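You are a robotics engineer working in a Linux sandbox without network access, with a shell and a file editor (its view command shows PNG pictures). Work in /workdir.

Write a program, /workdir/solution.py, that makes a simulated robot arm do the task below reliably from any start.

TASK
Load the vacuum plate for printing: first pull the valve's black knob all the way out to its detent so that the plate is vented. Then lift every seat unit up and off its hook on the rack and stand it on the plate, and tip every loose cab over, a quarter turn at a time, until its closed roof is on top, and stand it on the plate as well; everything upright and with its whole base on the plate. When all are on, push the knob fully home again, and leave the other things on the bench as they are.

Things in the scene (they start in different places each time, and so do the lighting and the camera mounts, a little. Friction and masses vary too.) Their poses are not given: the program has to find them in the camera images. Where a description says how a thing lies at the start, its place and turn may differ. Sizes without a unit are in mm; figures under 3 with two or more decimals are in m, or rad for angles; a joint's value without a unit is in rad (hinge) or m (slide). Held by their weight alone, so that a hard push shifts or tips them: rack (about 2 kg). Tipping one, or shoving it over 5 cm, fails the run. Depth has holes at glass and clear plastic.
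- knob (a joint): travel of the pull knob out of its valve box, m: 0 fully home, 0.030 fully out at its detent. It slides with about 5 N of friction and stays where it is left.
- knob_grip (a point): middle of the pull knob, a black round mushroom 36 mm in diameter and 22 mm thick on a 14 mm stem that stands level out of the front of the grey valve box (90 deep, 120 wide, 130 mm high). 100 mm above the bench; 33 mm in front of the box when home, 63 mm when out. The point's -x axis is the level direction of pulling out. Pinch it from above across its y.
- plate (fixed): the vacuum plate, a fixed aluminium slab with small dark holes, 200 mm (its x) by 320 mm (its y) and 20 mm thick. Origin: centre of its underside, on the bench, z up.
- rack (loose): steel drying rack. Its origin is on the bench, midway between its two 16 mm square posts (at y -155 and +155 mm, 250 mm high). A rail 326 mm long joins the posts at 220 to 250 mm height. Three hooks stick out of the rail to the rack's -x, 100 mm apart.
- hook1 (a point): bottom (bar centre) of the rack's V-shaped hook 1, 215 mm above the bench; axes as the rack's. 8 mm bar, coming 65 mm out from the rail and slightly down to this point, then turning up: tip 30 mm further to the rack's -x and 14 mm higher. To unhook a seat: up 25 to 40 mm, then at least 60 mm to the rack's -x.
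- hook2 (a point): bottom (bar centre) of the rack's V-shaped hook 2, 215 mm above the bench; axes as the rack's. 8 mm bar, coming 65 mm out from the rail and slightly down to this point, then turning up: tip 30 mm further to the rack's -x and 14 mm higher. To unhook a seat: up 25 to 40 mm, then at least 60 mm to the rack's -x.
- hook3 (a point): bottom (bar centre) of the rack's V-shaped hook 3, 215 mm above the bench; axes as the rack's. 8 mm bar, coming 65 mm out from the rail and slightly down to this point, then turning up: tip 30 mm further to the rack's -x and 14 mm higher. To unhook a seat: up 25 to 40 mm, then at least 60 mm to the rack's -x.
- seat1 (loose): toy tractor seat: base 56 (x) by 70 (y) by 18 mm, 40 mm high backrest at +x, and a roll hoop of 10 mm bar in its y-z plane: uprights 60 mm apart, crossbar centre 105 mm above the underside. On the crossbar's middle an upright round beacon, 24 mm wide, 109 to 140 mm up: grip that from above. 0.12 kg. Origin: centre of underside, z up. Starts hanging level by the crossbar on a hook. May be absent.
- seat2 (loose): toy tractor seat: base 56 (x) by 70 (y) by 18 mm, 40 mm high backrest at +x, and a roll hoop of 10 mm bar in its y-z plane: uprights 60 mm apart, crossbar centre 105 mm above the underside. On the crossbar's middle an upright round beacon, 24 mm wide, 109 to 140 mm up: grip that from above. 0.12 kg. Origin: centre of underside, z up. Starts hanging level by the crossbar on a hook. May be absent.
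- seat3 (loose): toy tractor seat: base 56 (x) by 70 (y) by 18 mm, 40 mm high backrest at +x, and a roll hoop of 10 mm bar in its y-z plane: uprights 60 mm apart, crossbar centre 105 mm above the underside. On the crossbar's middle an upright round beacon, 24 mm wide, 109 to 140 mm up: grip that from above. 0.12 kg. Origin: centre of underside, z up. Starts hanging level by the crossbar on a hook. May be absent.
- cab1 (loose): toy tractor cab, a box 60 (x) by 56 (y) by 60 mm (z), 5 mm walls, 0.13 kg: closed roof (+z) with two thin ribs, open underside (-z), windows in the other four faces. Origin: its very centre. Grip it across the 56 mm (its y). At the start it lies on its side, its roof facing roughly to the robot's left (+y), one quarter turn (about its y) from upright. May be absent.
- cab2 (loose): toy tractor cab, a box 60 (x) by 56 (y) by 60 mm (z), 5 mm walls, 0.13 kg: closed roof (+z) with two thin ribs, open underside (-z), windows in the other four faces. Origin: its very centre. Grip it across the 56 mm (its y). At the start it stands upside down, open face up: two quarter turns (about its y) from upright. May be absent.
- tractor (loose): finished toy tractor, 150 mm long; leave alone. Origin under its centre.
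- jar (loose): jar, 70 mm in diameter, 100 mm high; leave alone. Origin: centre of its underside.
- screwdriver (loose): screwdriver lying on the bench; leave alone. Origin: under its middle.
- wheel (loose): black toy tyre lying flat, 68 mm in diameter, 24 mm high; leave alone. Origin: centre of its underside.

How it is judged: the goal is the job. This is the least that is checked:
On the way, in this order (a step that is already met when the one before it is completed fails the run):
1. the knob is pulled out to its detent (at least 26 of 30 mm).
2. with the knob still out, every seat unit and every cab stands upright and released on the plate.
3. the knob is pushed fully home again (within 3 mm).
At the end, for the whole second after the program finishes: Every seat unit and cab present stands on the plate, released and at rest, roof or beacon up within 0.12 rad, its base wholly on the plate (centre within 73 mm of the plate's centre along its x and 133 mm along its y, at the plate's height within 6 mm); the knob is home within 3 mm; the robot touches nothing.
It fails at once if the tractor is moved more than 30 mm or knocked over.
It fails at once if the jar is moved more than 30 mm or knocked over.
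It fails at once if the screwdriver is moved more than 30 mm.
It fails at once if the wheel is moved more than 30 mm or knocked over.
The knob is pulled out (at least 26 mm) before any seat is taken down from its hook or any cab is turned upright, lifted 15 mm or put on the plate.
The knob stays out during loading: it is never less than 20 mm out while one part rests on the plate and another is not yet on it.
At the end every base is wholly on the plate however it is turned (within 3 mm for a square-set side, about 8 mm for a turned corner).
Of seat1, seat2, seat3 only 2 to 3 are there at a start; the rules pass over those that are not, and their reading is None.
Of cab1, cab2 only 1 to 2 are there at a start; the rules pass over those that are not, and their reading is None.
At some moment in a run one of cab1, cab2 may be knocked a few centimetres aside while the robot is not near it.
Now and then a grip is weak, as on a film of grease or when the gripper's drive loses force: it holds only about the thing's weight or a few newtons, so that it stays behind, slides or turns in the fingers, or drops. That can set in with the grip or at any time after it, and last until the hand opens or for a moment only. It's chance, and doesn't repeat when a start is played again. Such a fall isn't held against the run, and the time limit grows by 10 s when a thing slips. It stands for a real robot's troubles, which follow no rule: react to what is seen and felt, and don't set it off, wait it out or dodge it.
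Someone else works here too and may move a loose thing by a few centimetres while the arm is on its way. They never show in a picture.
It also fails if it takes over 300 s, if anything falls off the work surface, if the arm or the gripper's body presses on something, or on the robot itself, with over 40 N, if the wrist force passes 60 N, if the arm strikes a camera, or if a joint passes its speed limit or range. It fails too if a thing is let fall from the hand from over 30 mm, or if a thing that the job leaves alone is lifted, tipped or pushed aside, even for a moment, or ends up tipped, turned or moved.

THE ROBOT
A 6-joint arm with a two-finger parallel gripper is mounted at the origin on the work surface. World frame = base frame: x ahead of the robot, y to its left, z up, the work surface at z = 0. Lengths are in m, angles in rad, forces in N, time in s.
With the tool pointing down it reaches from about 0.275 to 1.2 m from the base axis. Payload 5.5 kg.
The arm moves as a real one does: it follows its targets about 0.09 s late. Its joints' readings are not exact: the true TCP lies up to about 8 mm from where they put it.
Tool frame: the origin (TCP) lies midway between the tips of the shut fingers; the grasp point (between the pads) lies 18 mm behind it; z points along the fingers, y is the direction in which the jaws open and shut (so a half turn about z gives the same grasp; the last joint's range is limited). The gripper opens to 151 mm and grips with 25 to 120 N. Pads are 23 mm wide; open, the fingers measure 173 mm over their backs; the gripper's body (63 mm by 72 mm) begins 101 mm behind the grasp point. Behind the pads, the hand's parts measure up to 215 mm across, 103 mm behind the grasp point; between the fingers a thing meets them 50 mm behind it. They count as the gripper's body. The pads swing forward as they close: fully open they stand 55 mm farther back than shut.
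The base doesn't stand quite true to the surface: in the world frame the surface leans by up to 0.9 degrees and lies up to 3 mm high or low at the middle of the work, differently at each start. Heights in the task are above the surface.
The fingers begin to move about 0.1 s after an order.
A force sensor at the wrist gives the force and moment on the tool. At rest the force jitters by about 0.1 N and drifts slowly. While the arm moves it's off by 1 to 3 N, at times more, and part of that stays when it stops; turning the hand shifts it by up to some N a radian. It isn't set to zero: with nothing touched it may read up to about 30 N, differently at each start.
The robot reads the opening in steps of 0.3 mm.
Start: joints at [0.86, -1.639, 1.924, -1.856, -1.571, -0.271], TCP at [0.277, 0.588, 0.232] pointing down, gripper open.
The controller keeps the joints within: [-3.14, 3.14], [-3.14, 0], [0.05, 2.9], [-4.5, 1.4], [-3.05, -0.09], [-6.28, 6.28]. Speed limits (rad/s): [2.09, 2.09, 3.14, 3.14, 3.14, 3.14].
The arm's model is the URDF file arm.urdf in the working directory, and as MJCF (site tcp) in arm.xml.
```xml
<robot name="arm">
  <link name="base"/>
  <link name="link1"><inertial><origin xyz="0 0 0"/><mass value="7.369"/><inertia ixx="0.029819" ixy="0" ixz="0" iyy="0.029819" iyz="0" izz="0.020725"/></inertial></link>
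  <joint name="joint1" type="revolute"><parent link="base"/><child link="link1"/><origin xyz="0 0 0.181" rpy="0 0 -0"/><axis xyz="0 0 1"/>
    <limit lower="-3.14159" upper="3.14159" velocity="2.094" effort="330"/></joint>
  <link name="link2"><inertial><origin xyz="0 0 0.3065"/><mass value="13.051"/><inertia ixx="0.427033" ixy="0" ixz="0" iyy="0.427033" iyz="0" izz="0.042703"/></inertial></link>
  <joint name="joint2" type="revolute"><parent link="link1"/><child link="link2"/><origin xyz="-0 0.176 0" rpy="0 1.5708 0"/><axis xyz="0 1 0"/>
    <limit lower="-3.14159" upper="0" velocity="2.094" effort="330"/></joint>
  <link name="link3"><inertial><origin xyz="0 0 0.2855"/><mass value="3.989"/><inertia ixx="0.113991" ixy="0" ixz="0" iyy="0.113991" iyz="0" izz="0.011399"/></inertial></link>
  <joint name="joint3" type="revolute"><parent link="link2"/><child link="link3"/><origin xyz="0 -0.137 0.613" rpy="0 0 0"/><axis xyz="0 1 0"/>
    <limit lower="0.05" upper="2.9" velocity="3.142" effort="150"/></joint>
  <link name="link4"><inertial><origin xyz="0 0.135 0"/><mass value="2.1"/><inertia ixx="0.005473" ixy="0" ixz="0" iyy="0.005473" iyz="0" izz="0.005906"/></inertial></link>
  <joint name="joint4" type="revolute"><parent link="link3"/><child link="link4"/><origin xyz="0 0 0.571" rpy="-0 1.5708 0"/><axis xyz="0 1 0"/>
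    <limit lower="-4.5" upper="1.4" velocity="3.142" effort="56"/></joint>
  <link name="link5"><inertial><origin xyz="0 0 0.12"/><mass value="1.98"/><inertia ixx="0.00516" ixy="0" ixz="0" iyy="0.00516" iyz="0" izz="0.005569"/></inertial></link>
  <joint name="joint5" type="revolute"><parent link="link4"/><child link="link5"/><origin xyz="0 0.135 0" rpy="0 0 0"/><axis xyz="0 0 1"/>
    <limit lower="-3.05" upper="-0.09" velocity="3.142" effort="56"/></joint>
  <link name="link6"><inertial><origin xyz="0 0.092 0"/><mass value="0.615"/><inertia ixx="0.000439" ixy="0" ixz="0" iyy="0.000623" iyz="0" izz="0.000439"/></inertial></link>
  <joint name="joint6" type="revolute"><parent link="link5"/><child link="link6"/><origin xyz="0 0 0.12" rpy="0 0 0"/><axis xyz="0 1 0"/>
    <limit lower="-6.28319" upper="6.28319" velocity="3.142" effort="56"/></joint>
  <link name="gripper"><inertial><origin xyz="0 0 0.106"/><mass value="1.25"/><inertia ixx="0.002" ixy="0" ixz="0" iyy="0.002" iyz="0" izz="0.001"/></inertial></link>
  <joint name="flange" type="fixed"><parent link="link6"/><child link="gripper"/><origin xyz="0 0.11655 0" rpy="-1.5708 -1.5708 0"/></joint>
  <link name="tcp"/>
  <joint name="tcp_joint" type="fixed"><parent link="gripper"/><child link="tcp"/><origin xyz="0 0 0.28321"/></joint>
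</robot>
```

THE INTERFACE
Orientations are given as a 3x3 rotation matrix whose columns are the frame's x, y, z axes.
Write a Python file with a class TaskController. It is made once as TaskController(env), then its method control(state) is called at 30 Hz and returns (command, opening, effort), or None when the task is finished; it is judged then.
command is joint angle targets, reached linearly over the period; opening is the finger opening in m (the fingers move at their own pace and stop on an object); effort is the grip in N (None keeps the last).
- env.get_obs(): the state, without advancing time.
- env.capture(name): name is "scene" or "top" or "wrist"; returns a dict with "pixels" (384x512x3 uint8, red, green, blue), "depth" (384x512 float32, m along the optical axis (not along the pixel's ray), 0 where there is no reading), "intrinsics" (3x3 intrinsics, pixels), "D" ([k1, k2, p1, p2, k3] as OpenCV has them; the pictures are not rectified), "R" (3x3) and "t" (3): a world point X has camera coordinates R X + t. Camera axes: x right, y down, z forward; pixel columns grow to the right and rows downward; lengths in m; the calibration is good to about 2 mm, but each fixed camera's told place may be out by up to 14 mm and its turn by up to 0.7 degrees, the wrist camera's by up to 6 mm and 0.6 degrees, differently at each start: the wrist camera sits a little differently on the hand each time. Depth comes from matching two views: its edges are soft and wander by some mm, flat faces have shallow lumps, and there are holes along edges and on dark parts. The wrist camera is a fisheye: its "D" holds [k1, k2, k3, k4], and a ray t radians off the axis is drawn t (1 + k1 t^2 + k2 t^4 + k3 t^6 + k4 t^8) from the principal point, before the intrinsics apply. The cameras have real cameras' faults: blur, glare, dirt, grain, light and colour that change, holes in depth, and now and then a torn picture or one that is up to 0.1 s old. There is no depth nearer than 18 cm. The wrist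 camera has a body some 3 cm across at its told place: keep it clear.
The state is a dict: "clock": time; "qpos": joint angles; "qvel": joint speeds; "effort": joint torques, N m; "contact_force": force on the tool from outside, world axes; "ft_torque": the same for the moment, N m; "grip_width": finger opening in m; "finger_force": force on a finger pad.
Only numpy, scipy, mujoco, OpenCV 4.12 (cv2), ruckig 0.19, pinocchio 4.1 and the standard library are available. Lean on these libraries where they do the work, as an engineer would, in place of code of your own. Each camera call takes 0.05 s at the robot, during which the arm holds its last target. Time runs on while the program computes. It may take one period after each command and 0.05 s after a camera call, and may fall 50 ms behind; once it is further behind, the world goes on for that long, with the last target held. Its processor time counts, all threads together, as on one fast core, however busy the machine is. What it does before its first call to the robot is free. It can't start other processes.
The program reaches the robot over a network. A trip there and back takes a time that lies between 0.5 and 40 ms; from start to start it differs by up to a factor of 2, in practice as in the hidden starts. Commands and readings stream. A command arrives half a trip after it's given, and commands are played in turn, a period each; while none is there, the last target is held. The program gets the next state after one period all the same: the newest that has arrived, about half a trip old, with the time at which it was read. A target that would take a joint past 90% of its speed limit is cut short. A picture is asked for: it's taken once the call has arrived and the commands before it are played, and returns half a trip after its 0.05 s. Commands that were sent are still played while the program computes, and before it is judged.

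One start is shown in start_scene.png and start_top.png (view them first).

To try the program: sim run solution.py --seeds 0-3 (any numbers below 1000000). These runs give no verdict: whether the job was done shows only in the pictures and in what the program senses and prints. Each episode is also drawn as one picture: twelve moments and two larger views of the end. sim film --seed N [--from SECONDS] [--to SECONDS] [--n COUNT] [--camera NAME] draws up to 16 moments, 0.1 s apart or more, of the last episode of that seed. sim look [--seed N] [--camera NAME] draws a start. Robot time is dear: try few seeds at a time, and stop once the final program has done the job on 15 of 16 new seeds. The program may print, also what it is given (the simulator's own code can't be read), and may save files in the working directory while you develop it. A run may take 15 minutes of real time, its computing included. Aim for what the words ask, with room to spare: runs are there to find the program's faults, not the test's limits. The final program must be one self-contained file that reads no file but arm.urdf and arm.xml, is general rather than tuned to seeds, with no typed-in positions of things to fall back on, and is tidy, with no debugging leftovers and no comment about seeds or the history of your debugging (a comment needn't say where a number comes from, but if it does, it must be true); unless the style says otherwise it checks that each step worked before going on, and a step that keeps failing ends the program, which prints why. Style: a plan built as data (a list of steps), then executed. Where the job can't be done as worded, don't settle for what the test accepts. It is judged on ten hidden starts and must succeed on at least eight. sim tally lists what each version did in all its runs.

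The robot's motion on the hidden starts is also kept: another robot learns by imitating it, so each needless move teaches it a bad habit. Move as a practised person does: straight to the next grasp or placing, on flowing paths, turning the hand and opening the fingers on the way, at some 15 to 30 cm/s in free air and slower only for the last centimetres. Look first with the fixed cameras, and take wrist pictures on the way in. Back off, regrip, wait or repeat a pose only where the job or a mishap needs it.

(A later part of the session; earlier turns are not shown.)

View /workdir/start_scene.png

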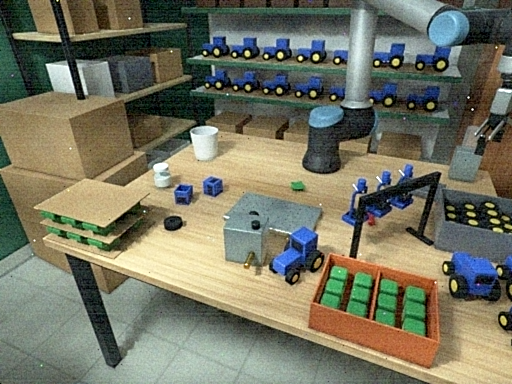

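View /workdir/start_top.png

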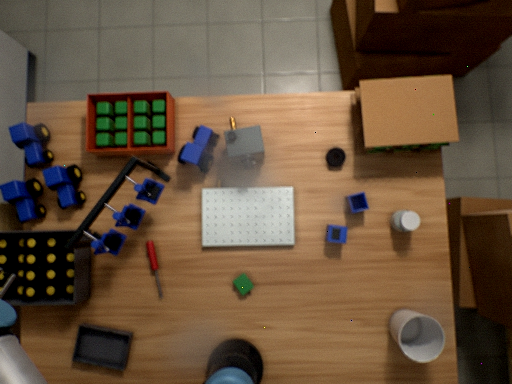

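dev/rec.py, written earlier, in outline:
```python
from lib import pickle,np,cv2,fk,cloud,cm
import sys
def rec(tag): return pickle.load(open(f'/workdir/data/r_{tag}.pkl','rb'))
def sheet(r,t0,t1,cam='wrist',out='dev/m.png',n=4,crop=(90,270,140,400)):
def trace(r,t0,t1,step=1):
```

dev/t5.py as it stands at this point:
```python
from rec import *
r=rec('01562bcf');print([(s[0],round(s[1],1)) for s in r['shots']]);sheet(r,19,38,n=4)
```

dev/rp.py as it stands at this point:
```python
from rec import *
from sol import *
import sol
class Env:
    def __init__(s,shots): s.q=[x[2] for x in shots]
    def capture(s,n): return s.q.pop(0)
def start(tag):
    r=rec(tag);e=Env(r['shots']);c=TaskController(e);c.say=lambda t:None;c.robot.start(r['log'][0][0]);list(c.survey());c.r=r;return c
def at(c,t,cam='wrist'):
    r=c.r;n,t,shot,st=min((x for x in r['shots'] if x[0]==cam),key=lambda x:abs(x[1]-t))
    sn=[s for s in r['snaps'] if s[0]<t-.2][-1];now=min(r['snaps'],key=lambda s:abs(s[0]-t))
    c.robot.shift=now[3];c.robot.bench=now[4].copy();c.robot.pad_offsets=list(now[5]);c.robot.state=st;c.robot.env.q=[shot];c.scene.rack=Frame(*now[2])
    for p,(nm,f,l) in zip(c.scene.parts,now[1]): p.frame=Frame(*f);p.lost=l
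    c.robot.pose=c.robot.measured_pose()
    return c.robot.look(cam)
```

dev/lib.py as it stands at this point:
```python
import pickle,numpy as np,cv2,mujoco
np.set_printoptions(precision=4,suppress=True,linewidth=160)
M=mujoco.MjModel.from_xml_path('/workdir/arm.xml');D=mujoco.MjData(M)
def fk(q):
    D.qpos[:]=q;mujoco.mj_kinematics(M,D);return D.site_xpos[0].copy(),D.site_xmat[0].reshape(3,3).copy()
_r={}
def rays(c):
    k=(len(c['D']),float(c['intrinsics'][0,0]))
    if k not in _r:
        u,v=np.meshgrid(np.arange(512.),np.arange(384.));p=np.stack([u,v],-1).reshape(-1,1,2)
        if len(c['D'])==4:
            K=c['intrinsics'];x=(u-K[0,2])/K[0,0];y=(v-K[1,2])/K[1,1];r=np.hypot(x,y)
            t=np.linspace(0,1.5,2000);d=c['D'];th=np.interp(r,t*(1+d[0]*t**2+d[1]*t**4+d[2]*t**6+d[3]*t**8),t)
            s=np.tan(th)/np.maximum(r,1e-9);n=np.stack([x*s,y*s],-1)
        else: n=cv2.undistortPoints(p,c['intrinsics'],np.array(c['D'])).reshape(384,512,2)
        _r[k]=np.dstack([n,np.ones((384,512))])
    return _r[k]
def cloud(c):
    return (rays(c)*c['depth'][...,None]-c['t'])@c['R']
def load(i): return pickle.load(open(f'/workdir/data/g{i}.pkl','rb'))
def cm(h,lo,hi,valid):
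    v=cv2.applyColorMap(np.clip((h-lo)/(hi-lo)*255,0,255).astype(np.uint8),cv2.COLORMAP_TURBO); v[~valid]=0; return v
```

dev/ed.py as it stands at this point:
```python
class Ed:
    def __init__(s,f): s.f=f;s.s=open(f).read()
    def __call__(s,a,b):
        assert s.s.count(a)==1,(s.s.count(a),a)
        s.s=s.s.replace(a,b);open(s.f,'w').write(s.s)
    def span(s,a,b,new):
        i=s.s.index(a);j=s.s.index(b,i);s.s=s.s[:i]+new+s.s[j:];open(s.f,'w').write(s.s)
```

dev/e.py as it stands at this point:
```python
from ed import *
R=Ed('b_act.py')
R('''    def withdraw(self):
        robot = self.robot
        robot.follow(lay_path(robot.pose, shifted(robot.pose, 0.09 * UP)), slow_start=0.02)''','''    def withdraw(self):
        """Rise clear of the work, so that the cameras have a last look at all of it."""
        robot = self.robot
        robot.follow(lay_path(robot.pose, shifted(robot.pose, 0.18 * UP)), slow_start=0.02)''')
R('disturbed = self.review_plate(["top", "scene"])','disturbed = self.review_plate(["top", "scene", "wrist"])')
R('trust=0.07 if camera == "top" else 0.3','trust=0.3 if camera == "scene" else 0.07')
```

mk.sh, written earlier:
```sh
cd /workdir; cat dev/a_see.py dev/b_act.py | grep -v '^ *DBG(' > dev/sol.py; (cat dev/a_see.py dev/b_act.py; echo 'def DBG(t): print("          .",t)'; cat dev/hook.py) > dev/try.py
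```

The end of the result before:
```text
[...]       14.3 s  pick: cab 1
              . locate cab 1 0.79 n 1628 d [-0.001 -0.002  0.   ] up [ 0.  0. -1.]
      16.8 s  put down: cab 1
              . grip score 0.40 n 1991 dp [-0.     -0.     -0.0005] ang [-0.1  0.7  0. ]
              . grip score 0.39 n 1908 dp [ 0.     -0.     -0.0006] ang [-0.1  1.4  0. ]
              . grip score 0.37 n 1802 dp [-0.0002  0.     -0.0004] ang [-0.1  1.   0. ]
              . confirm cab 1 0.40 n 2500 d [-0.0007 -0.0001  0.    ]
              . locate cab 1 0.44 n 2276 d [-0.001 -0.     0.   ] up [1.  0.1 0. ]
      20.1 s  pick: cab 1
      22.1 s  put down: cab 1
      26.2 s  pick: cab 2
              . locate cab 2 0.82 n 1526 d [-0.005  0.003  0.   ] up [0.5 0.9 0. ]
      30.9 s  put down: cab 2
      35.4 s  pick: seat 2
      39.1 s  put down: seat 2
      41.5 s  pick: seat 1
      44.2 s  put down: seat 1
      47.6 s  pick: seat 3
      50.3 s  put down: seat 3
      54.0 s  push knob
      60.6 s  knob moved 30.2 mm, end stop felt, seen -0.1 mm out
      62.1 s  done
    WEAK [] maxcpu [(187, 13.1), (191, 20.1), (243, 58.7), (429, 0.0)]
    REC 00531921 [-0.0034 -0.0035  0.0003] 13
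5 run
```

```bash
cd /workdir; cat > dev/t5.py <<'E'
from rec import *
r=rec('00531921');trace(r,8.8,14.0,3);sheet(r,7,21,n=4)
for t in ('014cb7d2','04261972'):
    print();trace(rec(t),7,12.4,9)
E
python3 dev/t5.py; grep route dev/out.txt
```

View /workdir/dev/m.png

```text
8.82 cmd [ 337.9 -443.6  111. ] [ 46. -39.] meas [ 350.  -428.5  123. ] F [-0.8 -2.1 -1. ] w 79.9 ff 0.0 cpu 0
8.93 cmd [ 341.5 -440.3   99.9] [ 46. -39.] meas [ 343.7 -437.3  113.8] F [-0.4 -1.5  0.2] w 79.9 ff 0.0 cpu 0
9.09 cmd [ 346.8 -434.8   90.6] [ 46. -39.] meas [ 345.9 -435.2   99.7] F [-0.2 -0.2  0. ] w 79.9 ff 0.0 cpu 3
9.19 cmd [ 351.8 -429.8   81.9] [ 46. -39.] meas [ 349.8 -431.7   93. ] F [0.2 0.1 0.2] w 79.9 ff 0.0 cpu 0
9.29 cmd [ 355.  -426.5   76.3] [ 46. -39.] meas [ 354.8 -426.4   84.2] F [ 0.2  0.8 -0.9] w 79.9 ff 0.0 cpu 0
9.39 cmd [ 356.1 -425.4   74.4] [ 46. -39.] meas [ 358.5 -422.4   77.5] F [ 0.   0.2 -0.5] w 79.9 ff 0.0 cpu 1
9.49 cmd [ 356.1 -425.3   72.5] [ 46. -39.] meas [ 360.3 -420.4   74.3] F [ 0.2  0.9 -0.2] w 79.9 ff 0.0 cpu 3
9.59 cmd [ 356.1 -425.3   74.4] [ 46. -39.] meas [ 360.7 -420.1   73.8] F [-0.  0. -0.] w 79.9 ff 0.0 cpu 0
9.69 cmd [ 358.3 -426.    80.3] [ 46. -39.] meas [ 360.7 -420.1   74.9] F [-0.3  0.  -0.3] w 79.9 ff 0.0 cpu 0
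9.79 cmd [ 366.7 -428.6   85.3] [ 50. -40.] meas [ 361.9 -420.4   79.4] F [-2.1  1.   0.3] w 79.9 ff 0.0 cpu 0
9.89 cmd [ 374.8 -431.1   89.2] [ 58. -40.] meas [ 368.5 -422.3   84.8] F [-1.3  1.5  0.8] w 79.9 ff 0.0 cpu 1
9.99 cmd [ 382.2 -433.4   92.6] [ 67. -41.] meas [ 376.4 -425.    89.1] F [-0.1 -0.6  0.2] w 79.9 ff 0.0 cpu 0
10.09 cmd [ 388.8 -435.5   95.3] [ 77. -41.] meas [ 384.1 -427.7   92.5] F [ 0.2 -0.7  1.2] w 79.9 ff 0.0 cpu 0
10.19 cmd [ 394.9 -437.4   97.9] [ 87. -42.] meas [ 391.  -430.    95.3] F [ 1.5 -1.4 -1. ] w 79.9 ff 0.0 cpu 0
10.29 cmd [ 401.  -439.3  100.3] [ 97. -42.] meas [ 397.3 -432.    97.7] F [ 0.4 -0.1  0.6] w 79.9 ff 0.0 cpu 0
10.39 cmd [ 407.2 -441.2  102.7] [106. -43.] meas [ 403.4 -433.8  100. ] F [ 0.4 -1.4 -0.2] w 79.9 ff 0.0 cpu 0
10.49 cmd [ 413.9 -443.1  105.1] [116. -44.] meas [ 409.6 -435.7  102.4] F [-0.4 -0.5  0.2] w 79.9 ff 0.0 cpu 0
10.59 cmd [ 421.4 -444.9  107.4] [125. -44.] meas [ 416.1 -437.5  104.6] F [-0.2 -1.4  0.4] w 79.9 ff 0.0 cpu 0
10.69 cmd [ 429.  -446.2  108.8] [131. -45.] meas [ 423.5 -439.4  106.9] F [0.5 0.4 1.1] w 79.9 ff 0.0 cpu 0
10.79 cmd [ 435.6 -445.5  107.2] [135. -45.] meas [ 431.3 -440.7  108.5] F [1.2 1.1 1.1] w 79.9 ff 0.0 cpu 0
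10.89 cmd [ 432.9 -438.9   97.4] [136. -45.] meas [ 438.5 -440.7  107.9] F [ 1.7 -0.5  2. ] w 79.9 ff 0.0 cpu 0
10.99 cmd [ 426.7 -433.    88.8] [136. -45.] meas [ 439.1 -436.   100.7] F [ 0.7  0.3 -0.4] w 79.9 ff 0.0 cpu 0
11.09 cmd [ 420.6 -427.1   80.3] [136. -45.] meas [ 433.4 -429.8   91.7] F [-0.9 -0.2 -1.3] w 79.9 ff 0.0 cpu 0
11.19 cmd [ 414.5 -421.2   71.9] [136. -45.] meas [ 427.2 -423.9   83.3] F [ 0.  -0.7 -0.4] w 79.9 ff 0.0 cpu 0
11.29 cmd [ 408.4 -415.3   63.4] [136. -45.] meas [ 421.1 -418.    74.8] F [-0.7  0.3 -0.8] w 79.9 ff 0.0 cpu 0
11.39 cmd [ 402.3 -409.4   54.9] [136. -45.] meas [ 414.9 -412.1   66.4] F [ 0.7  0.6 -0.4] w 79.9 ff 0.0 cpu 0
11.49 cmd [ 396.2 -403.5   46.4] [136. -45.] meas [ 408.8 -406.3   58. ] F [-0.5 -0.4  0.5] w 79.9 ff 0.0 cpu 0
11.59 cmd [ 390.2 -397.7   38.1] [136. -45.] meas [ 402.7 -400.4   49.6] F [0.1 0.2 0.1] w 79.9 ff 0.0 cpu 0
11.69 cmd [ 385.7 -393.4   31.8] [136. -45.] meas [ 396.7 -394.6   41.2] F [-0.3  0.1 -0.6] w 79.9 ff 0.0 cpu 0
11.79 cmd [ 383.6 -391.4   28.9] [136. -45.] meas [ 391.6 -389.6   34.3] F [-1.4  0.7 -0.3] w 79.9 ff 0.0 cpu 0
11.89 cmd [ 383.3 -391.1   28.5] [136. -45.] meas [ 388.7 -386.8   30.3] F [-0.3  0.  -0.8] w 79.9 ff 0.0 cpu 0
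12.11 cmd [ 383.3 -391.1   28.5] [136. -45.] meas [ 387.9 -386.    29.1] F [-0.4 -0.3 -0.6] w 71.1 ff 0.0 cpu 0
12.21 cmd [ 383.3 -391.1   28.5] [136. -45.] meas [ 387.9 -386.1   29.2] F [-1.3  3.4 16.8] w 55.7 ff 25.5 cpu 0
12.31 cmd [ 383.3 -391.1   28.8] [136. -45.] meas [ 387.9 -386.1   29.3] F [-0.2 -0.1  2.8] w 55.7 ff 26.1 cpu 0
12.41 cmd [ 383.3 -391.1   32. ] [136. -45.] meas [ 387.9 -386.1   29.4] F [ 0.4  0.  -2.5] w 55.4 ff 28.7 cpu 0
12.51 cmd [ 383.3 -391.1   40. ] [136. -45.] meas [ 387.8 -385.9   31.4] F [-0.3  0.1 -1.7] w 55.7 ff 13.7 cpu 0
12.61 cmd [ 383.4 -391.5   53.2] [136. -45.] meas [ 387.8 -385.9   37.8] F [-0.6  0.  -1.7] w 55.7 ff 12.6 cpu 0
12.71 cmd [ 383.5 -393.8   60.1] [137. -42.] meas [ 387.7 -386.1   49.1] F [ 0.4 -0.8 -1.1] w 55.7 ff 11.1 cpu 0
12.81 cmd [ 383.6 -396.1   63.1] [138. -37.] meas [ 388.1 -388.4   58.2] F [ 1.4 -1.1  0. ] w 55.7 ff 7.8 cpu 0
12.91 cmd [ 383.7 -398.    64.5] [139. -32.] meas [ 388.3 -390.6   62.3] F [-0.8  0.2  0.1] w 55.7 ff 11.8 cpu 0
13.01 cmd [ 383.8 -398.6   64.9] [140. -31.] meas [ 388.4 -392.4   64.8] F [-1.   0.6  0.2] w 55.4 ff 12.5 cpu 0
13.11 cmd [ 383.8 -398.6   65. ] [140. -31.] meas [ 388.3 -393.1   65.8] F [-1.   0.9  0.2] w 55.4 ff 12.6 cpu 187
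13.28 cmd [ 383.8 -398.6   66.8] [140. -31.] meas [ 388.3 -393.5   65.8] F [0.1 0.5 0.5] w 55.4 ff 12.7 cpu 0
13.38 cmd [ 383.8 -398.6   73.2] [140. -31.] meas [ 388.2 -393.4   66.8] F [-0.1 -0.3 -1.3] w 55.4 ff 12.4 cpu 0
13.47 cmd [ 383.8 -398.6   84. ] [140. -31.] meas [ 388.2 -393.3   71.6] F [-0.1  0.1 -1.1] w 55.2 ff 12.5 cpu 0
13.57 cmd [ 383.8 -398.6   96.4] [140. -31.] meas [ 388.2 -393.4   81. ] F [-0.8 -1.1  0.4] w 44.3 ff 0.1 cpu 0
13.68 cmd [ 382.6 -398.7  111.5] [140. -31.] meas [ 388.3 -393.5   93. ] F [ 0.1 -1.  -0.2] w 18.7 ff 0.0 cpu 0
13.78 cmd [ 380.4 -398.9  118. ] [140. -30.] meas [ 387.6 -393.6  107.3] F [ 0.6 -0.7  1.8] w 0.3 ff 0.0 cpu 0
13.88 cmd [ 380.  -398.9  118.9] [140. -30.] meas [ 385.9 -394.2  116.9] F [-0.3  0.5  1. ] w 0.0 ff 0.0 cpu 0
13.97 cmd [ 380.  -398.9  118.9] [140. -30.] meas [ 384.9 -394.1  119.5] F [-0.3  0.5  0. ] w 0.0 ff 0.0 cpu 0

7.30 cmd [ 543.2 -204.2  116.5] [ 9. -0.] meas [ 545.1 -198.1   97. ] F [-0.7 -0.2  0. ] w 64.0 ff 0.0 cpu 0
7.60 cmd [ 555.5 -228.4  145.8] [12. -1.] meas [ 548.8 -204.8  131.2] F [-0.7  1.4  1.5] w 71.6 ff 0.0 cpu 0
7.90 cmd [ 578.1 -272.6  146.8] [ 34. -10.] meas [ 572.2 -250.1  140.3] F [ 0.5 -1.8 -0. ] w 79.9 ff 0.0 cpu 0
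8.20 cmd [ 595.5 -306.5  143.3] [ 59. -19.] meas [ 590.5 -286.7  137.7] F [-1.2 -0.6  0.5] w 79.9 ff 0.0 cpu 0
8.50 cmd [ 612.4 -339.6  138.2] [ 84. -28.] meas [ 607.3 -319.8  133.4] F [-0.6 -0.7 -0.5] w 79.9 ff 0.0 cpu 0
8.80 cmd [ 633.2 -379.8  128.4] [107. -37.] meas [ 625.9 -356.3  126.4] F [ 2.1 -0.4  0. ] w 79.9 ff 0.0 cpu 0
9.10 cmd [ 645.4 -400.7  101.9] [113. -39.] meas [ 647.1 -395.   107.5] F [ 1.1 -2.   0.4] w 79.9 ff 0.0 cpu 0
9.47 cmd [ 638.  -383.    78.3] [113. -39.] meas [ 642.5 -382.7   78.5] F [ 0.1  0.6 -0.6] w 79.9 ff 0.0 cpu 0
9.77 cmd [ 637.4 -381.4   74.8] [113. -39.] meas [ 639.4 -375.4   68.9] F [-0.5  0.1  0.1] w 79.9 ff 0.0 cpu 0
10.07 cmd [ 617.3 -384.    90.1] [101. -40.] meas [ 630.8 -376.4   80.8] F [2.  0.3 0.9] w 79.9 ff 0.0 cpu 0
10.37 cmd [ 594.7 -387.    99.4] [ 72. -42.] meas [ 605.5 -380.1   92. ] F [-2.3 -1.4 -0.5] w 79.9 ff 0.0 cpu 0
10.67 cmd [ 572.  -389.3  107.2] [ 44. -44.] meas [ 584.1 -383.1  100.4] F [-1.7 -0.2 -0.5] w 79.9 ff 0.0 cpu 0
10.97 cmd [ 561.2 -381.8   97.6] [ 33. -45.] meas [ 561.  -382.   104.2] F [-2.3 -0.4  0.8] w 79.9 ff 0.0 cpu 0
11.27 cmd [ 582.5 -367.7   72. ] [ 33. -45.] meas [ 575.8 -367.6   79. ] F [ 1.1 -0.1  0.4] w 79.9 ff 0.0 cpu 0
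11.57 cmd [ 603.8 -353.8   46.5] [ 33. -45.] meas [ 597.1 -353.6   53.3] F [ 1.2 -0.1 -0.9] w 79.9 ff 0.0 cpu 0
11.87 cmd [ 618.5 -344.1   28.9] [ 33. -45.] meas [ 616.8 -340.5   29.4] F [ 0.1 -0.2  0.1] w 79.9 ff 0.0 cpu 0
12.23 cmd [ 618.8 -343.9   28.5] [ 33. -45.] meas [ 620.9 -338.    24.6] F [-0.7 -0.1  0.1] w 61.7 ff 0.0 cpu 1

7.24 cmd [ 628.6 -170.9  108.9] [-25.  -0.] meas [ 628.3 -160.3   98.8] F [-0.8  0.5  0.5] w 64.0 ff 0.0 cpu 0
7.54 cmd [ 616.1 -180.7  142.4] [-26.  -0.] meas [ 627.3 -161.4  128.8] F [0.9 1.7 0.4] w 64.0 ff 0.0 cpu 0
7.84 cmd [ 554.5 -228.8  149.2] [-26.  -7.] meas [ 583.1 -196.6  147.8] F [-0.9 -1.4 -0.4] w 79.9 ff 0.0 cpu 0
8.14 cmd [ 494.1 -275.9  145. ] [-28. -19.] meas [ 520.4 -245.2  146.3] F [0.2 0.2 0.7] w 79.9 ff 0.0 cpu 0
8.44 cmd [ 433.9 -326.1  135.1] [-29. -31.] meas [ 460.4 -292.6  138.9] F [-1.  -0.6  1.2] w 79.9 ff 0.0 cpu 0
8.74 cmd [ 401.  -367.7  110.5] [-29. -34.] meas [ 406.6 -343.5  121.3] F [-2.  -1.8  0. ] w 79.9 ff 0.0 cpu 0
9.11 cmd [ 416.4 -376.9   83. ] [-29. -34.] meas [ 410.1 -363.3   92. ] F [ 1.  -0.1  0.8] w 79.9 ff 0.0 cpu 0
9.41 cmd [ 418.5 -378.1   80.4] [-29. -34.] meas [ 418.3 -367.4   77.8] F [-0.3  0.1  0.1] w 79.9 ff 0.0 cpu 0
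9.71 cmd [ 433.8 -365.9   93.5] [-37. -35.] meas [ 423.2 -364.2   86.9] F [-1.5 -0.9  0.9] w 79.9 ff 0.0 cpu 0
10.01 cmd [ 452.2 -351.1  100.2] [-61. -38.] meas [ 444.5 -346.3   95.3] F [-0.6  0.1 -0. ] w 79.9 ff 0.0 cpu 0
10.31 cmd [ 469.4 -337.4  105.7] [-88. -41.] meas [ 460.4 -333.2  100.3] F [-1.9  0.3  0.3] w 79.9 ff 0.0 cpu 0
10.61 cmd [ 488.6 -323.   109.9] [-112.  -44.] meas [ 479.6 -318.7  105.9] F [-0.4  1.   0.2] w 79.9 ff 0.0 cpu 0
10.91 cmd [ 499.5 -324.6   94.9] [-120.  -45.] meas [ 500.6 -307.4  105.7] F [1.5 1.5 0.6] w 79.9 ff 0.0 cpu 0
11.21 cmd [ 486.9 -346.7   69.4] [-120.  -45.] meas [ 492.3 -326.5   79.2] F [-0.5  0.6  0.3] w 79.9 ff 0.0 cpu 0
11.51 cmd [ 474.2 -368.8   44. ] [-120.  -45.] meas [ 479.7 -348.6   53.8] F [ 0.2 -0.   1.2] w 79.9 ff 0.0 cpu 0
11.81 cmd [ 466.6 -382.2   28.6] [-120.  -45.] meas [ 468.1 -368.4   30.7] F [ 0.1  0.2 -0. ] w 79.9 ff 0.0 cpu 0
12.18 cmd [ 466.6 -382.2   28.5] [-120.  -45.] meas [ 466.4 -371.7   27.1] F [-0.6  0.2 -0.2] w 57.7 ff 0.0 cpu 0
```

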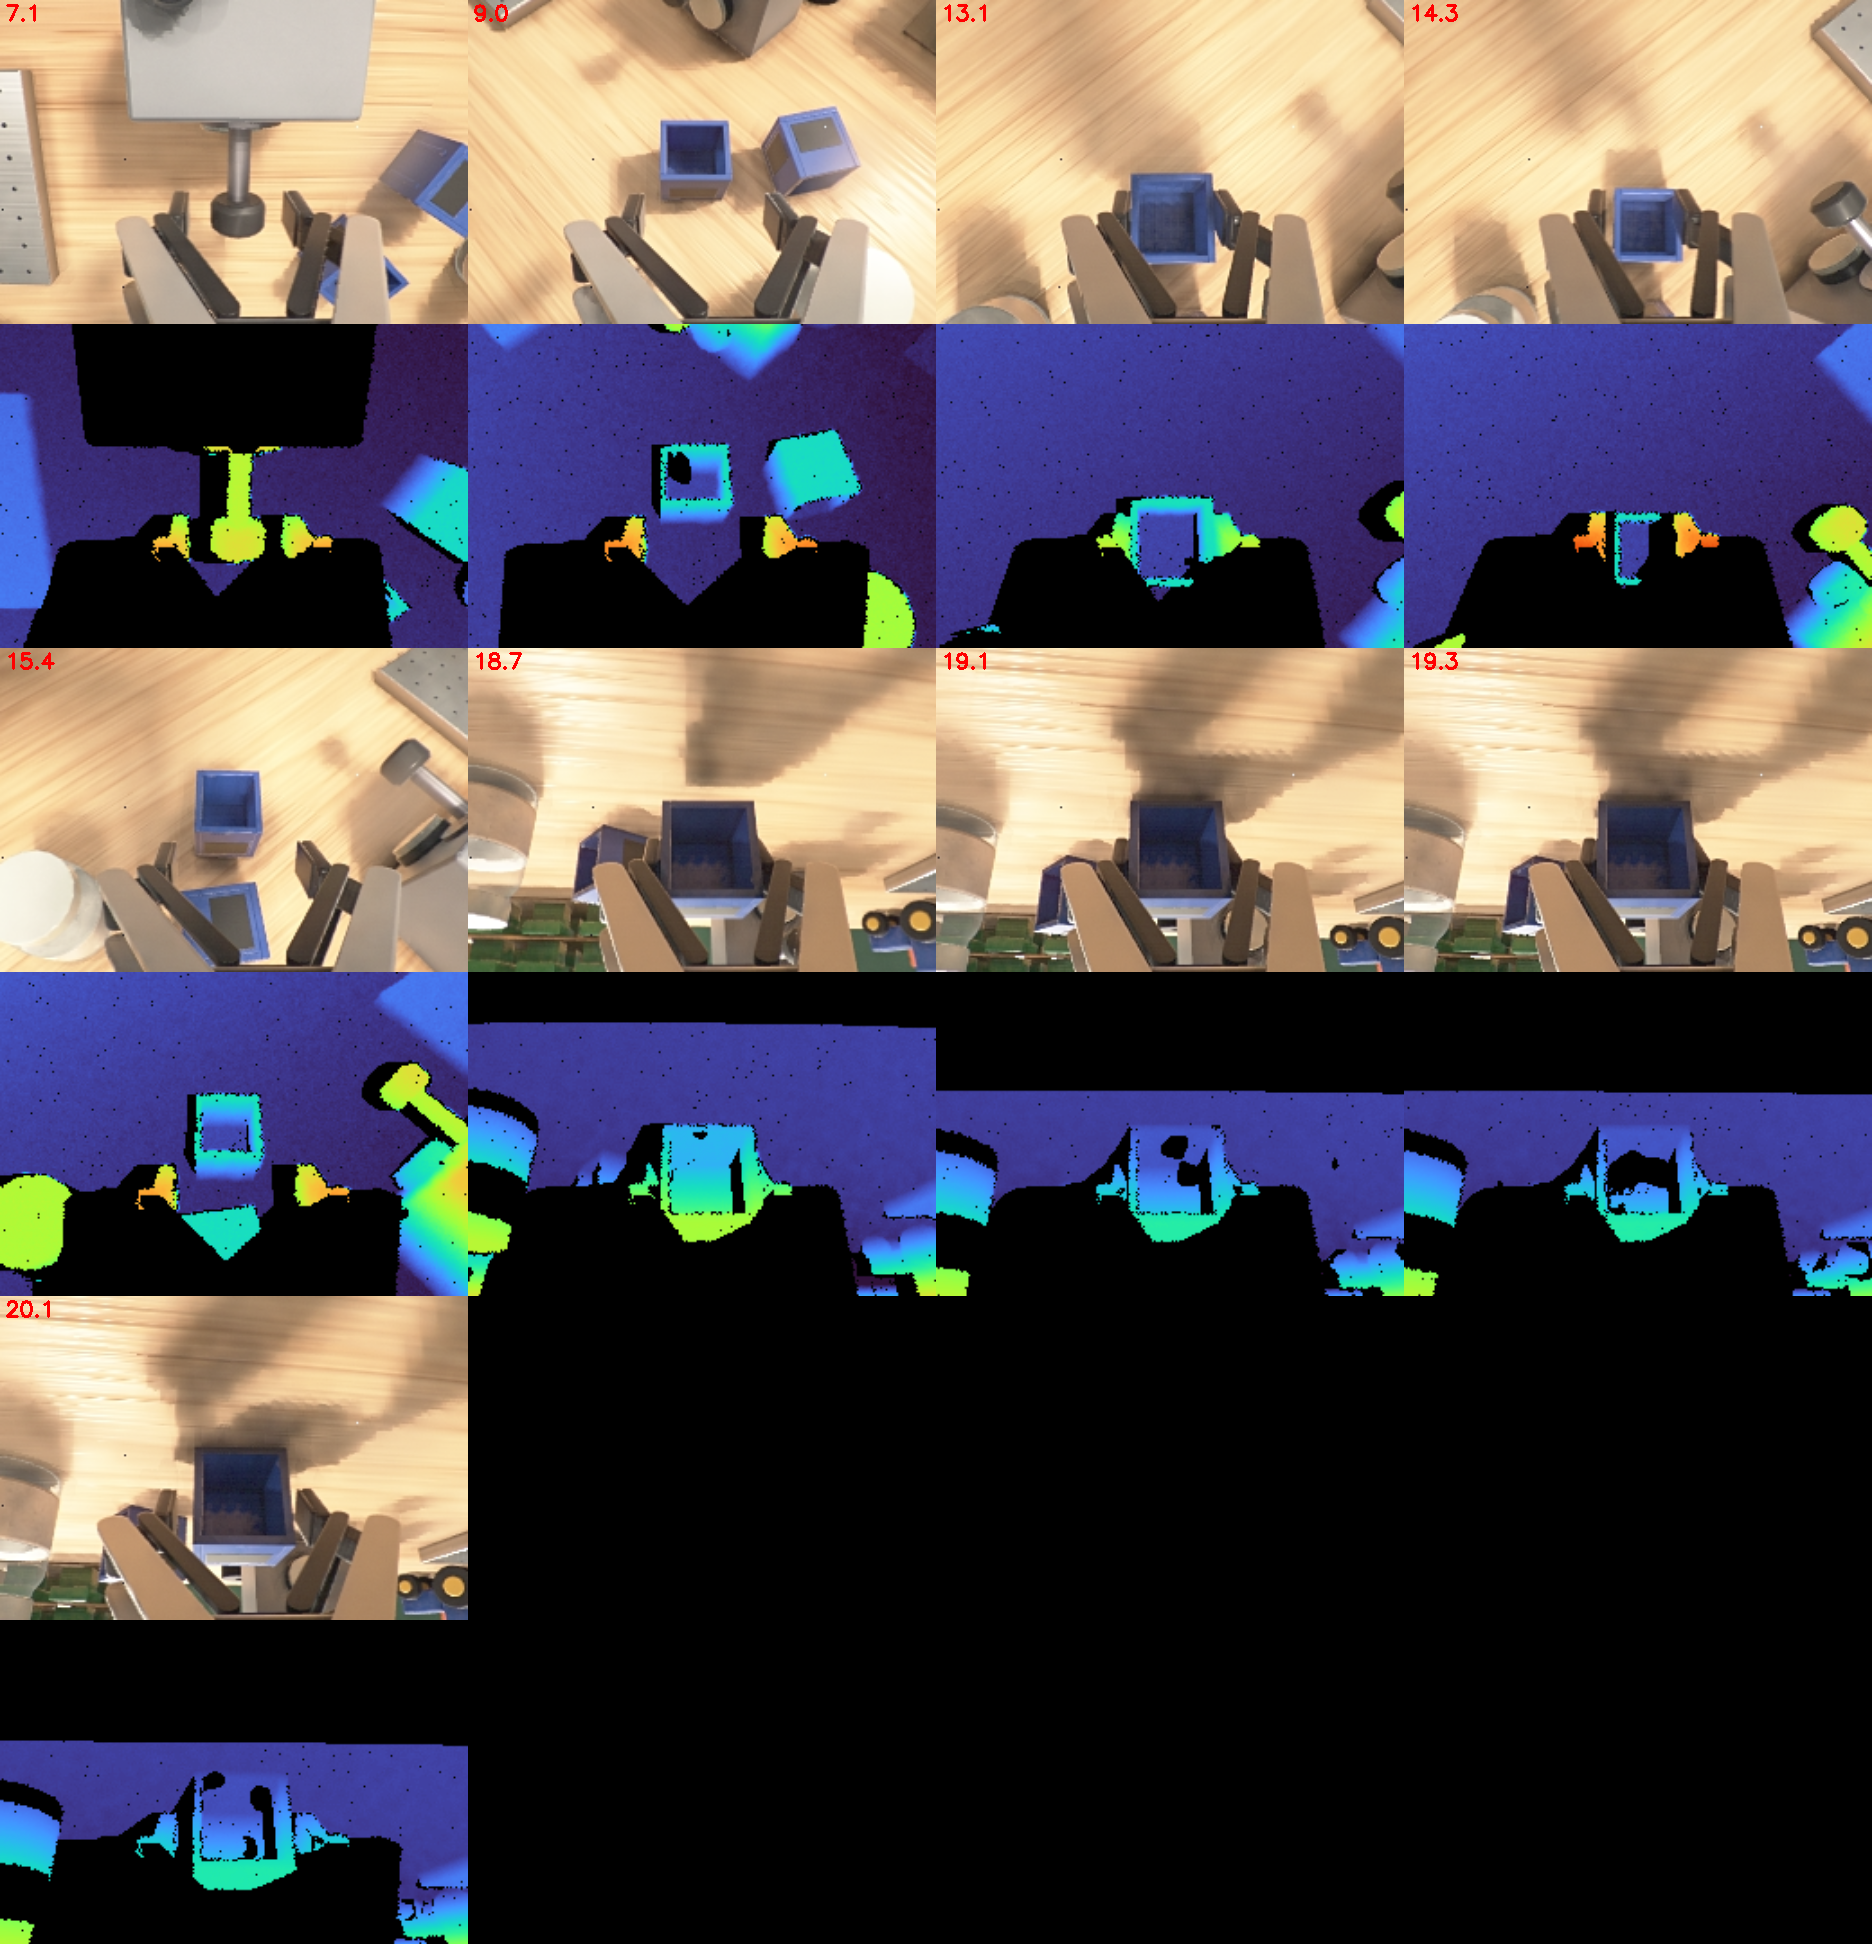

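```bash
cd /workdir; cat > dev/t10.py <<'E'
from rp import *
from lib import load
import glob
np.set_printoptions(precision=2,suppress=True,linewidth=200)
CORN=np.array(list(itertools.product((-.03,.03),(-.028,.028),(-.03,.03))))
def contrast(view,img,frame):
    best=[]
    for turn in (-.08,-.04,0,.04,.08):
        f=frame.turned(rot_z(turn),frame.p)
        px=view.lens.pixels(view.camera.into(f.out(CORN)+UP*view.bench_at(f.p)));h=px[ConvexHull(px).vertices];e=np.roll(h,-1,0)-h
        P=(h+np.linspace(.15,.85,8)[:,None,None]*e);n=e[:,::-1]*[1,-1]/length(e)[:,None]
        S=np.array(list(itertools.product(np.arange(-1.5,1.6,.25),repeat=2)))[:,None,None]
        a,b=(ndimage.map_coordinates(img,np.moveaxis((P+S+k*n)[...,::-1],-1,0),order=3,prefilter=False) for k in (-.6,.6))
        best.append(((a-b).mean(1)@length(e)/length(e).sum()).max())
    return max(best)
def test(shots,f):
    sh=merged(shots);v=View(sh,Lens(sh),Frame(np.array(sh['R']),np.array(sh['t'])).inverse());r,g,b=cv2.split(sh['pixels'].astype(float));o=[]
    for img in (b-r,(b-r)/(r+g+b+30)):
        img=ndimage.spline_filter(img);a=contrast(v,img,f);c=contrast(v,img,f.turned(rot_z(QUARTER),f.p));o.append((a-c)/(a+c)*2)
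    return np.array(o)
for fn in sorted(glob.glob('data/r_*.pkl')):
    tag=fn[7:15]
    if tag=='01cb0dd0': continue
    c=start(tag);r=c.r;tx=r['txt']
    ff=np.array([(l[0]['clock'],l[0]['finger_force']) for l,m in zip(r['log'][3:],r['log']) if l[2]==0 and m[2]==0 and m[0]['finger_force']>15]);print(tag,'ff<19 at',ff[ff[:,1]<19].round(1).tolist()[:12])
    for k,p in enumerate(c.scene.parts):
        if p.shape is not CAB: continue
        t0=[t for t,s in tx if s=='put down: '+p.name][0];sn=[s for s in r['snaps'] if s[0]<t0-.1][-1];R=sn[1][k][1][0]
        print('    ',p.turns,'y agree %.2f z agree %.2f'%(abs(R[:,1]@p.frame.R[:,1]),R[:,2]@p.frame.R[:,2]),p.frame.R[:,2],R[:,2],test([s[2] for s in r['shots'] if s[0]=='top'][:3],p.frame) if p.turns==2 else '')
for i in range(40):
    g=load(i)['top'];sh=merged(g);sc=Scene(View(sh,Lens(sh),Frame(sh['R'],sh['t']).inverse()))
    print(i,*[test(g,p.frame) if p.turns==2 else p.frame.R[:,2] for p in sc.parts if p.shape is CAB])
c=start('00531921');v=at(c,18.7);p=c.scene.parts[0]
E
python3 dev/t10.py
```

```text
00531921 ff<19 at [[12.5, 17.3], [12.5, 13.7], [12.5, 12.9], [12.6, 12.7]]
     2 y agree 0.00 z agree 1.00 [ 0.  0. -1.] [ 0.  0. -1.] [-0.1  -0.07]
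     1 y agree 1.00 z agree 1.00 [0.55 0.84 0.  ] [0.51 0.86 0.  ] 
00872bf5 ff<19 at [[22.5, 10.0], [22.6, 9.2], [26.6, 9.5], [26.7, 7.0]]
     2 y agree 1.00 z agree 1.00 [ 0.  0. -1.] [ 0.  0. -1.] [0.11 0.08]
00a7d519 ff<19 at [[14.2, 0.0], [14.2, 0.0], [14.3, 0.0], [51.1, 3.2], [51.2, 0.0], [51.2, 0.0]]
     1 y agree 1.00 z agree 1.00 [ 0.96 -0.29  0.  ] [ 0.95 -0.3   0.  ] 
014cb7d2 ff<19 at []
     1 y agree 1.00 z agree 1.00 [0.05 1.   0.  ] [0.11 0.99 0.  ] 
     2 y agree 0.18 z agree 1.00 [-0.  0. -1.] [-0.  0. -1.] [-0.18 -0.19]
01562bcf ff<19 at [[25.5, 13.4]]
     1 y agree 0.01 z agree -0.01 [-0.67  0.75  0.  ] [-0.74 -0.67  0.  ] 
     2 y agree 1.00 z agree 1.00 [ 0.  0. -1.] [ 0.  0. -1.] [ 0.04 -0.05]
01b65dbb ff<19 at []
     2 y agree 1.00 z agree 1.00 [-0.  0. -1.] [ 0.  0. -1.] [ 0.11 -0.02]
     1 y agree 1.00 z agree 1.00 [0.37 0.93 0.  ] [0.39 0.92 0.  ] 
01fe1d58 ff<19 at [[12.0, 0.0], [12.0, 0.0], [12.0, 0.0], [31.1, 0.0], [31.1, 0.0], [31.1, 0.0]]
     2 y agree 1.00 z agree 1.00 [ 0.  0. -1.] [ 0.  0. -1.] [0.15 0.1 ]
020a1884 ff<19 at []
     1 y agree 1.00 z agree 1.00 [0.16 0.99 0.  ] [0.16 0.99 0.  ] 
036c68e4 ff<19 at []
     2 y agree 1.00 z agree 1.00 [ 0.  0. -1.] [ 0.  0. -1.] [0.06 0.08]
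03fddaed ff<19 at [[10.5, 11.3], [10.6, 6.9], [10.6, 6.0], [28.8, 0.0], [28.8, 0.0], [28.8, 0.0]]
     1 y agree 0.99 z agree 0.99 [0.57 0.82 0.  ] [0.65 0.76 0.  ] 
     2 y agree 1.00 z agree 1.00 [ 0.  0. -1.] [ 0.  0. -1.] [0.05 0.1 ]
04261972 ff<19 at []
     2 y agree 1.00 z agree 1.00 [-0.  0. -1.] [ 0.  0. -1.] [0.01 0.12]
     1 y agree 0.01 z agree -0.01 [-0.87  0.49  0.  ] [0.5  0.87 0.  ] 
0 [0.39 0.92 0.  ]
1 [-0.6  0.8  0. ] [0.02 0.05]
2 [0.23 0.97 0.  ] [-0.02  0.06]
3 [ 0.08 -0.01] [-0.32  0.95  0.  ]
4 [-0.11  0.99  0.  ]
5 [-0.65  0.76  0.  ] [-0.06  0.05]
6 [0.06 0.09]
7 [-0.18  0.98  0.  ]
8 [0.07 0.09]
9 [0.03 0.01]
10 [0.02 0.04]
11 [ 0.05 -0.03] [-0.18  0.98  0.  ]
12 [-0.66  0.75  0.  ] [ 0.11 -0.01]
13 [-0.23  0.97  0.  ] [0.02 0.02]
14 [0.15 0.09]
15 [0.33 0.94 0.  ]
16 [0.92 0.39 0.  ] [ 0.19 -0.1 ]
17 [1.   0.06 0.  ] [0.01 0.01]
18 [0.22 0.06]
19 [0.12 0.09]
20 [0.05 0.05] [0.64 0.77 0.  ]
21 [-0.34  0.94  0.  ] [-0.08 -0.09]
22 [-0.1   0.99  0.  ] [0.15 0.18]
23 [0.12 0.09] [0.34 0.93 0.09]
24 [ 0.08 -0.04]
25 [0.2 0.1]
26 [-0.9   0.44  0.  ]
27 [0.15 0.07]
28 [-0.14  0.99  0.  ]
29 [0.13 0.1 ]
30 [0.19 0.98 0.  ] [0.17 0.13]
31 [-0.46  0.89  0.  ]
32 [-0.68  0.73  0.  ] [-0.07 -0.06]
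33 [-0.04 -0.03]
34 [0.14 0.99 0.  ]
35 [-0.1  -0.17]
36 [0.99 0.17 0.  ]
37 [0.03 0.11]
38 [-0.04  0.04] [0.15 0.99 0.  ]
39 [-0.   -0.03]
```

```bash
cd /workdir/dev; cat > e.py <<'E'
from ed import *
A=Ed('a_see.py')
A('''CAB_STARTS = [rest for rest in CAB_RESTS if rest[2, 2] < 0.5 and abs(rest[2, 1]) < 0.5]
''','')
A('''def recognise_cab(view, cloud, support, rests=CAB_RESTS):
    """(agreement, frame) of a cab resting anyhow; `support` gives the height under a place."""
    _, square = match_rectangle(cloud, np.array([0.058, 0.058]), 0.003, 0.05)
    frames = [rested(CAB, Frame(square.R @ rest, square.p), support(square.p)) for rest in rests]
''','''def as_at_start(R):
    """Whether a cab is upside down, or on its side with its y level and its roof roughly to the left."""
    return R[2, 2] < -0.5 or (R[1, 2] > 0.6 and abs(R[2, 1]) < 0.5)


def outline_contrast(view, frame):
    """How sharply the blue ends along a cab's outline; the picture shows its size better than the depth does."""
    colour = ndimage.spline_filter(view.pixels[..., 2] - view.pixels[..., 0].astype(float))
    nudges = np.array(list(itertools.product(np.linspace(-1.5, 1.5, 13), repeat=2)))[:, None, None]
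    contrasts = []
    for turn in np.linspace(-0.08, 0.08, 5):
        corners = view.project(frame.turned(rot_z(turn), frame.p).out(CAB_CORNERS))
        corners = corners[ConvexHull(corners).vertices]
        edges = np.roll(corners, -1, axis=0) - corners
        points = corners + np.linspace(0.15, 0.85, 8)[:, None, None] * edges + nudges
        outward = edges[:, ::-1] * [1, -1] / length(edges)[:, None]
        inside, outside = (ndimage.map_coordinates(colour, (points + step * outward).T[::-1], prefilter=False)
                           for step in (-0.6, 0.6))
        contrasts.append(np.average((inside - outside).mean(axis=1), axis=0, weights=length(edges)).max())
    return max(contrasts)


def recognise_cab(view, cloud, support, possible=lambda R: True):
    """(agreement, frame) of a cab resting in any possible way; `support` gives the height under a place."""
    _, square = match_rectangle(cloud, np.array([0.058, 0.058]), 0.003, 0.05)
    frames = [rested(CAB, Frame(square.R @ rest, square.p), support(square.p))
              for rest in CAB_RESTS if possible(square.R @ rest)]
''')
A('''# Points just under''','''CAB_CORNERS = np.array(list(itertools.product((-0.03, 0.03), (-0.028, 0.028), (-0.03, 0.03))))

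# Points just under''')
A('''self.lens, self.camera, self.depth = lens, camera, shot["depth"]''','''self.lens, self.camera, self.pixels, self.depth = lens, camera, shot["pixels"], shot["depth"]''')
A('''cv2.blur(shot["pixels"], (2, 2))''','''cv2.blur(self.pixels, (2, 2))''')
A('''    def _depth_beyond(self, points):
        """How much farther than each point the camera sees along its ray; NaN without a reading."""
        local = self.camera.into(points + UP * self.bench_at(points[0]))
''','''    def _in_camera(self, points):
        return self.camera.into(points + UP * self.bench_at(points[0]))

    def project(self, points):
        return self.lens.pixels(self._in_camera(points))

    def _depth_beyond(self, points):
        """How much farther than each point the camera sees along its ray; NaN without a reading."""
        local = self._in_camera(points)
''')
R=Ed('b_act.py')
R("self.support, CAB_STARTS)","self.support, as_at_start)")
R('''                    cabs.append(Part(''','''                    if frame.R[2, 2] < -0.5:
                        frame = max(frame, frame.turned(rot_z(QUARTER), frame.p), key=lambda f: outline_contrast(view, f))
                    cabs.append(Part(''')
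R('''        self.faltered = False

    def start''','''        self.faltered = False
        self.finger_forces = deque([0.0], maxlen=2)

    def start''')
R('''        yield self.joints, self.opening, GRIP
''','''        yield self.joints, self.opening, GRIP
        self.finger_forces.append(self.state["finger_force"])
''')
R('return self.state["finger_force"] < 0.4 * GRIP','return max(self.finger_forces) < 0.6 * GRIP')
R('''            self.grip = self.measure_grip(robot.look("wrist")) or self.grip
''','''            yield from self.take_stock(part)
''')
R('''    def place_is_taken(''','''    def take_stock(self, part):
        """After a mishap, see how the part sits in the hand; let go if it has slid down on to its support."""
        view = self.robot.look("wrist")
        before, self.grip = self.grip, self.measure_grip(view) or self.grip
        part.frame = view.hand @ self.grip
        height = part.frame.out(part.shape.outline)[:, 2].min() - self.scene.support(part.middle)
        if length(self.grip.p - before.p) > 0.01 and height < 0.008:
            yield from self.let_go(self.grasp.opening)
            part.lost = True
            raise Mishap("it has stayed behind")

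    def place_is_taken(''')
E
python3 e.py; cd ..; sh dev/mk.sh; cat > dev/t10.py <<'E'
from rp import *
from lib import load
import time
np.set_printoptions(precision=2,suppress=True,linewidth=200)
for tag in ('00531921','014cb7d2','04261972','00a7d519','01562bcf'):
    t=time.process_time();c=start(tag);print(tag,time.process_time()-t,[(p.turns,p.frame.R[:,2] if p.turns==1 else p.frame.R[:,1]) for p in c.scene.parts if p.shape is CAB])
for i in range(40):
    g=load(i)['top'];sh=merged(g);sc=Scene(View(sh,Lens(sh),Frame(sh['R'],sh['t']).inverse()))
    print(i,*[2 if p.turns==2 else p.frame.R[:,2] for p in sc.parts if p.shape is CAB],end=' | ')
c=start('00531921');v=at(c,20.1);p=c.scene.parts[0];f=c.scene.locate(v,p,.1)
cl=c.scene.unexplained(v.around(f.p,.05),p);loc=f.into(cl[:,:3]);print('\n',agreement(v,cl,CAB,f),window_error(v,loc,cl[:,3],f))
b=np.abs(loc)-[.03,.028,.03];face=b.argmax(1);s=np.sort(b,1);ok=(s[:,2]>-.006)&(s[:,1]<-.003);eye=f.into(v.camera.p);print(eye/length(eye))
for k in range(3):
  for sg in(1,-1):
    m=ok&(face==k)&(loc[:,k]*sg>0)
    if m.any(): print(k,sg,m.sum(),np.percentile(cl[m,3],[5,25,50,75,85,95]))
E
python3 dev/t10.py
```

```text
00531921 1.179437373 [(2, array([-0.7 , -0.72,  0.  ])), (1, array([0.55, 0.84, 0.  ]))]
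014cb7d2 1.28673597 [(1, array([0.05, 1.  , 0.  ])), (2, array([ 0.38, -0.92,  0.  ]))]
04261972 1.1603028350000004 [(2, array([-0.12,  0.99,  0.  ])), (1, array([0.48, 0.88, 0.  ]))]
00a7d519 1.1536763460000001 [(1, array([0.31, 0.95, 0.  ]))]
01562bcf 1.2840187279999995 [(1, array([0.75, 0.66, 0.  ])), (2, array([-0.98,  0.21,  0.  ]))]
0 [0.39 0.92 0.  ] | 1 [-0.6  0.8  0. ] 2 | 2 [0.23 0.97 0.  ] 2 | 3 2 [-0.32  0.95  0.  ] | 4 [-0.11  0.99  0.  ] | 5 [-0.65  0.76  0.  ] 2 | 6 2 | 7 [-0.18  0.98  0.  ] | 8 2 | 9 2 | 10 2 | 11 2 [-0.18  0.98  0.  ] | 12 [-0.66  0.75  0.  ] 2 | 13 [-0.23  0.97  0.  ] 2 | 14 2 | 15 [0.33 0.94 0.  ] | 16 [0.92 0.39 0.  ] 2 | 17 [-0.05  1.    0.  ] 2 | 18 2 | 19 2 | 20 2 [0.64 0.77 0.  ] | 21 [-0.34  0.94  0.  ] 2 | 22 [-0.1   0.99  0.  ] 2 | 23 2 [0.3  0.95 0.  ] | 24 2 | 25 2 | 26 [0.41 0.91 0.  ] | 27 2 | 28 [-0.14  0.99  0.  ] | 29 2 | 30 [0.19 0.98 0.  ] 2 | 31 [-0.46  0.89  0.  ] | 32 [-0.68  0.73  0.  ] 2 | 33 2 | 34 [0.14 0.99 0.  ] | 35 2 | 36 [-0.15  0.99  0.  ] | 37 2 | 38 2 [0.15 0.99 0.  ] | 39 2 | 
 0.38767121444533625 0.5649183697907164
[-0.35 -0.1  -0.93]
0 1 416 [0.15 0.16 0.17 0.17 0.18 0.19]
0 -1 427 [-0.04 -0.01  0.07  0.09  0.1   0.11]
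1 1 169 [-0.06  0.15  0.16  0.17  0.18  0.18]
1 -1 44 [-0.04 -0.03 -0.02 -0.01 -0.01 -0.  ]
2 1 513 [-0.04 -0.02  0.12  0.15  0.15  0.16]
2 -1 249 [-0.01  0.    0.02  0.09  0.14  0.15]
```

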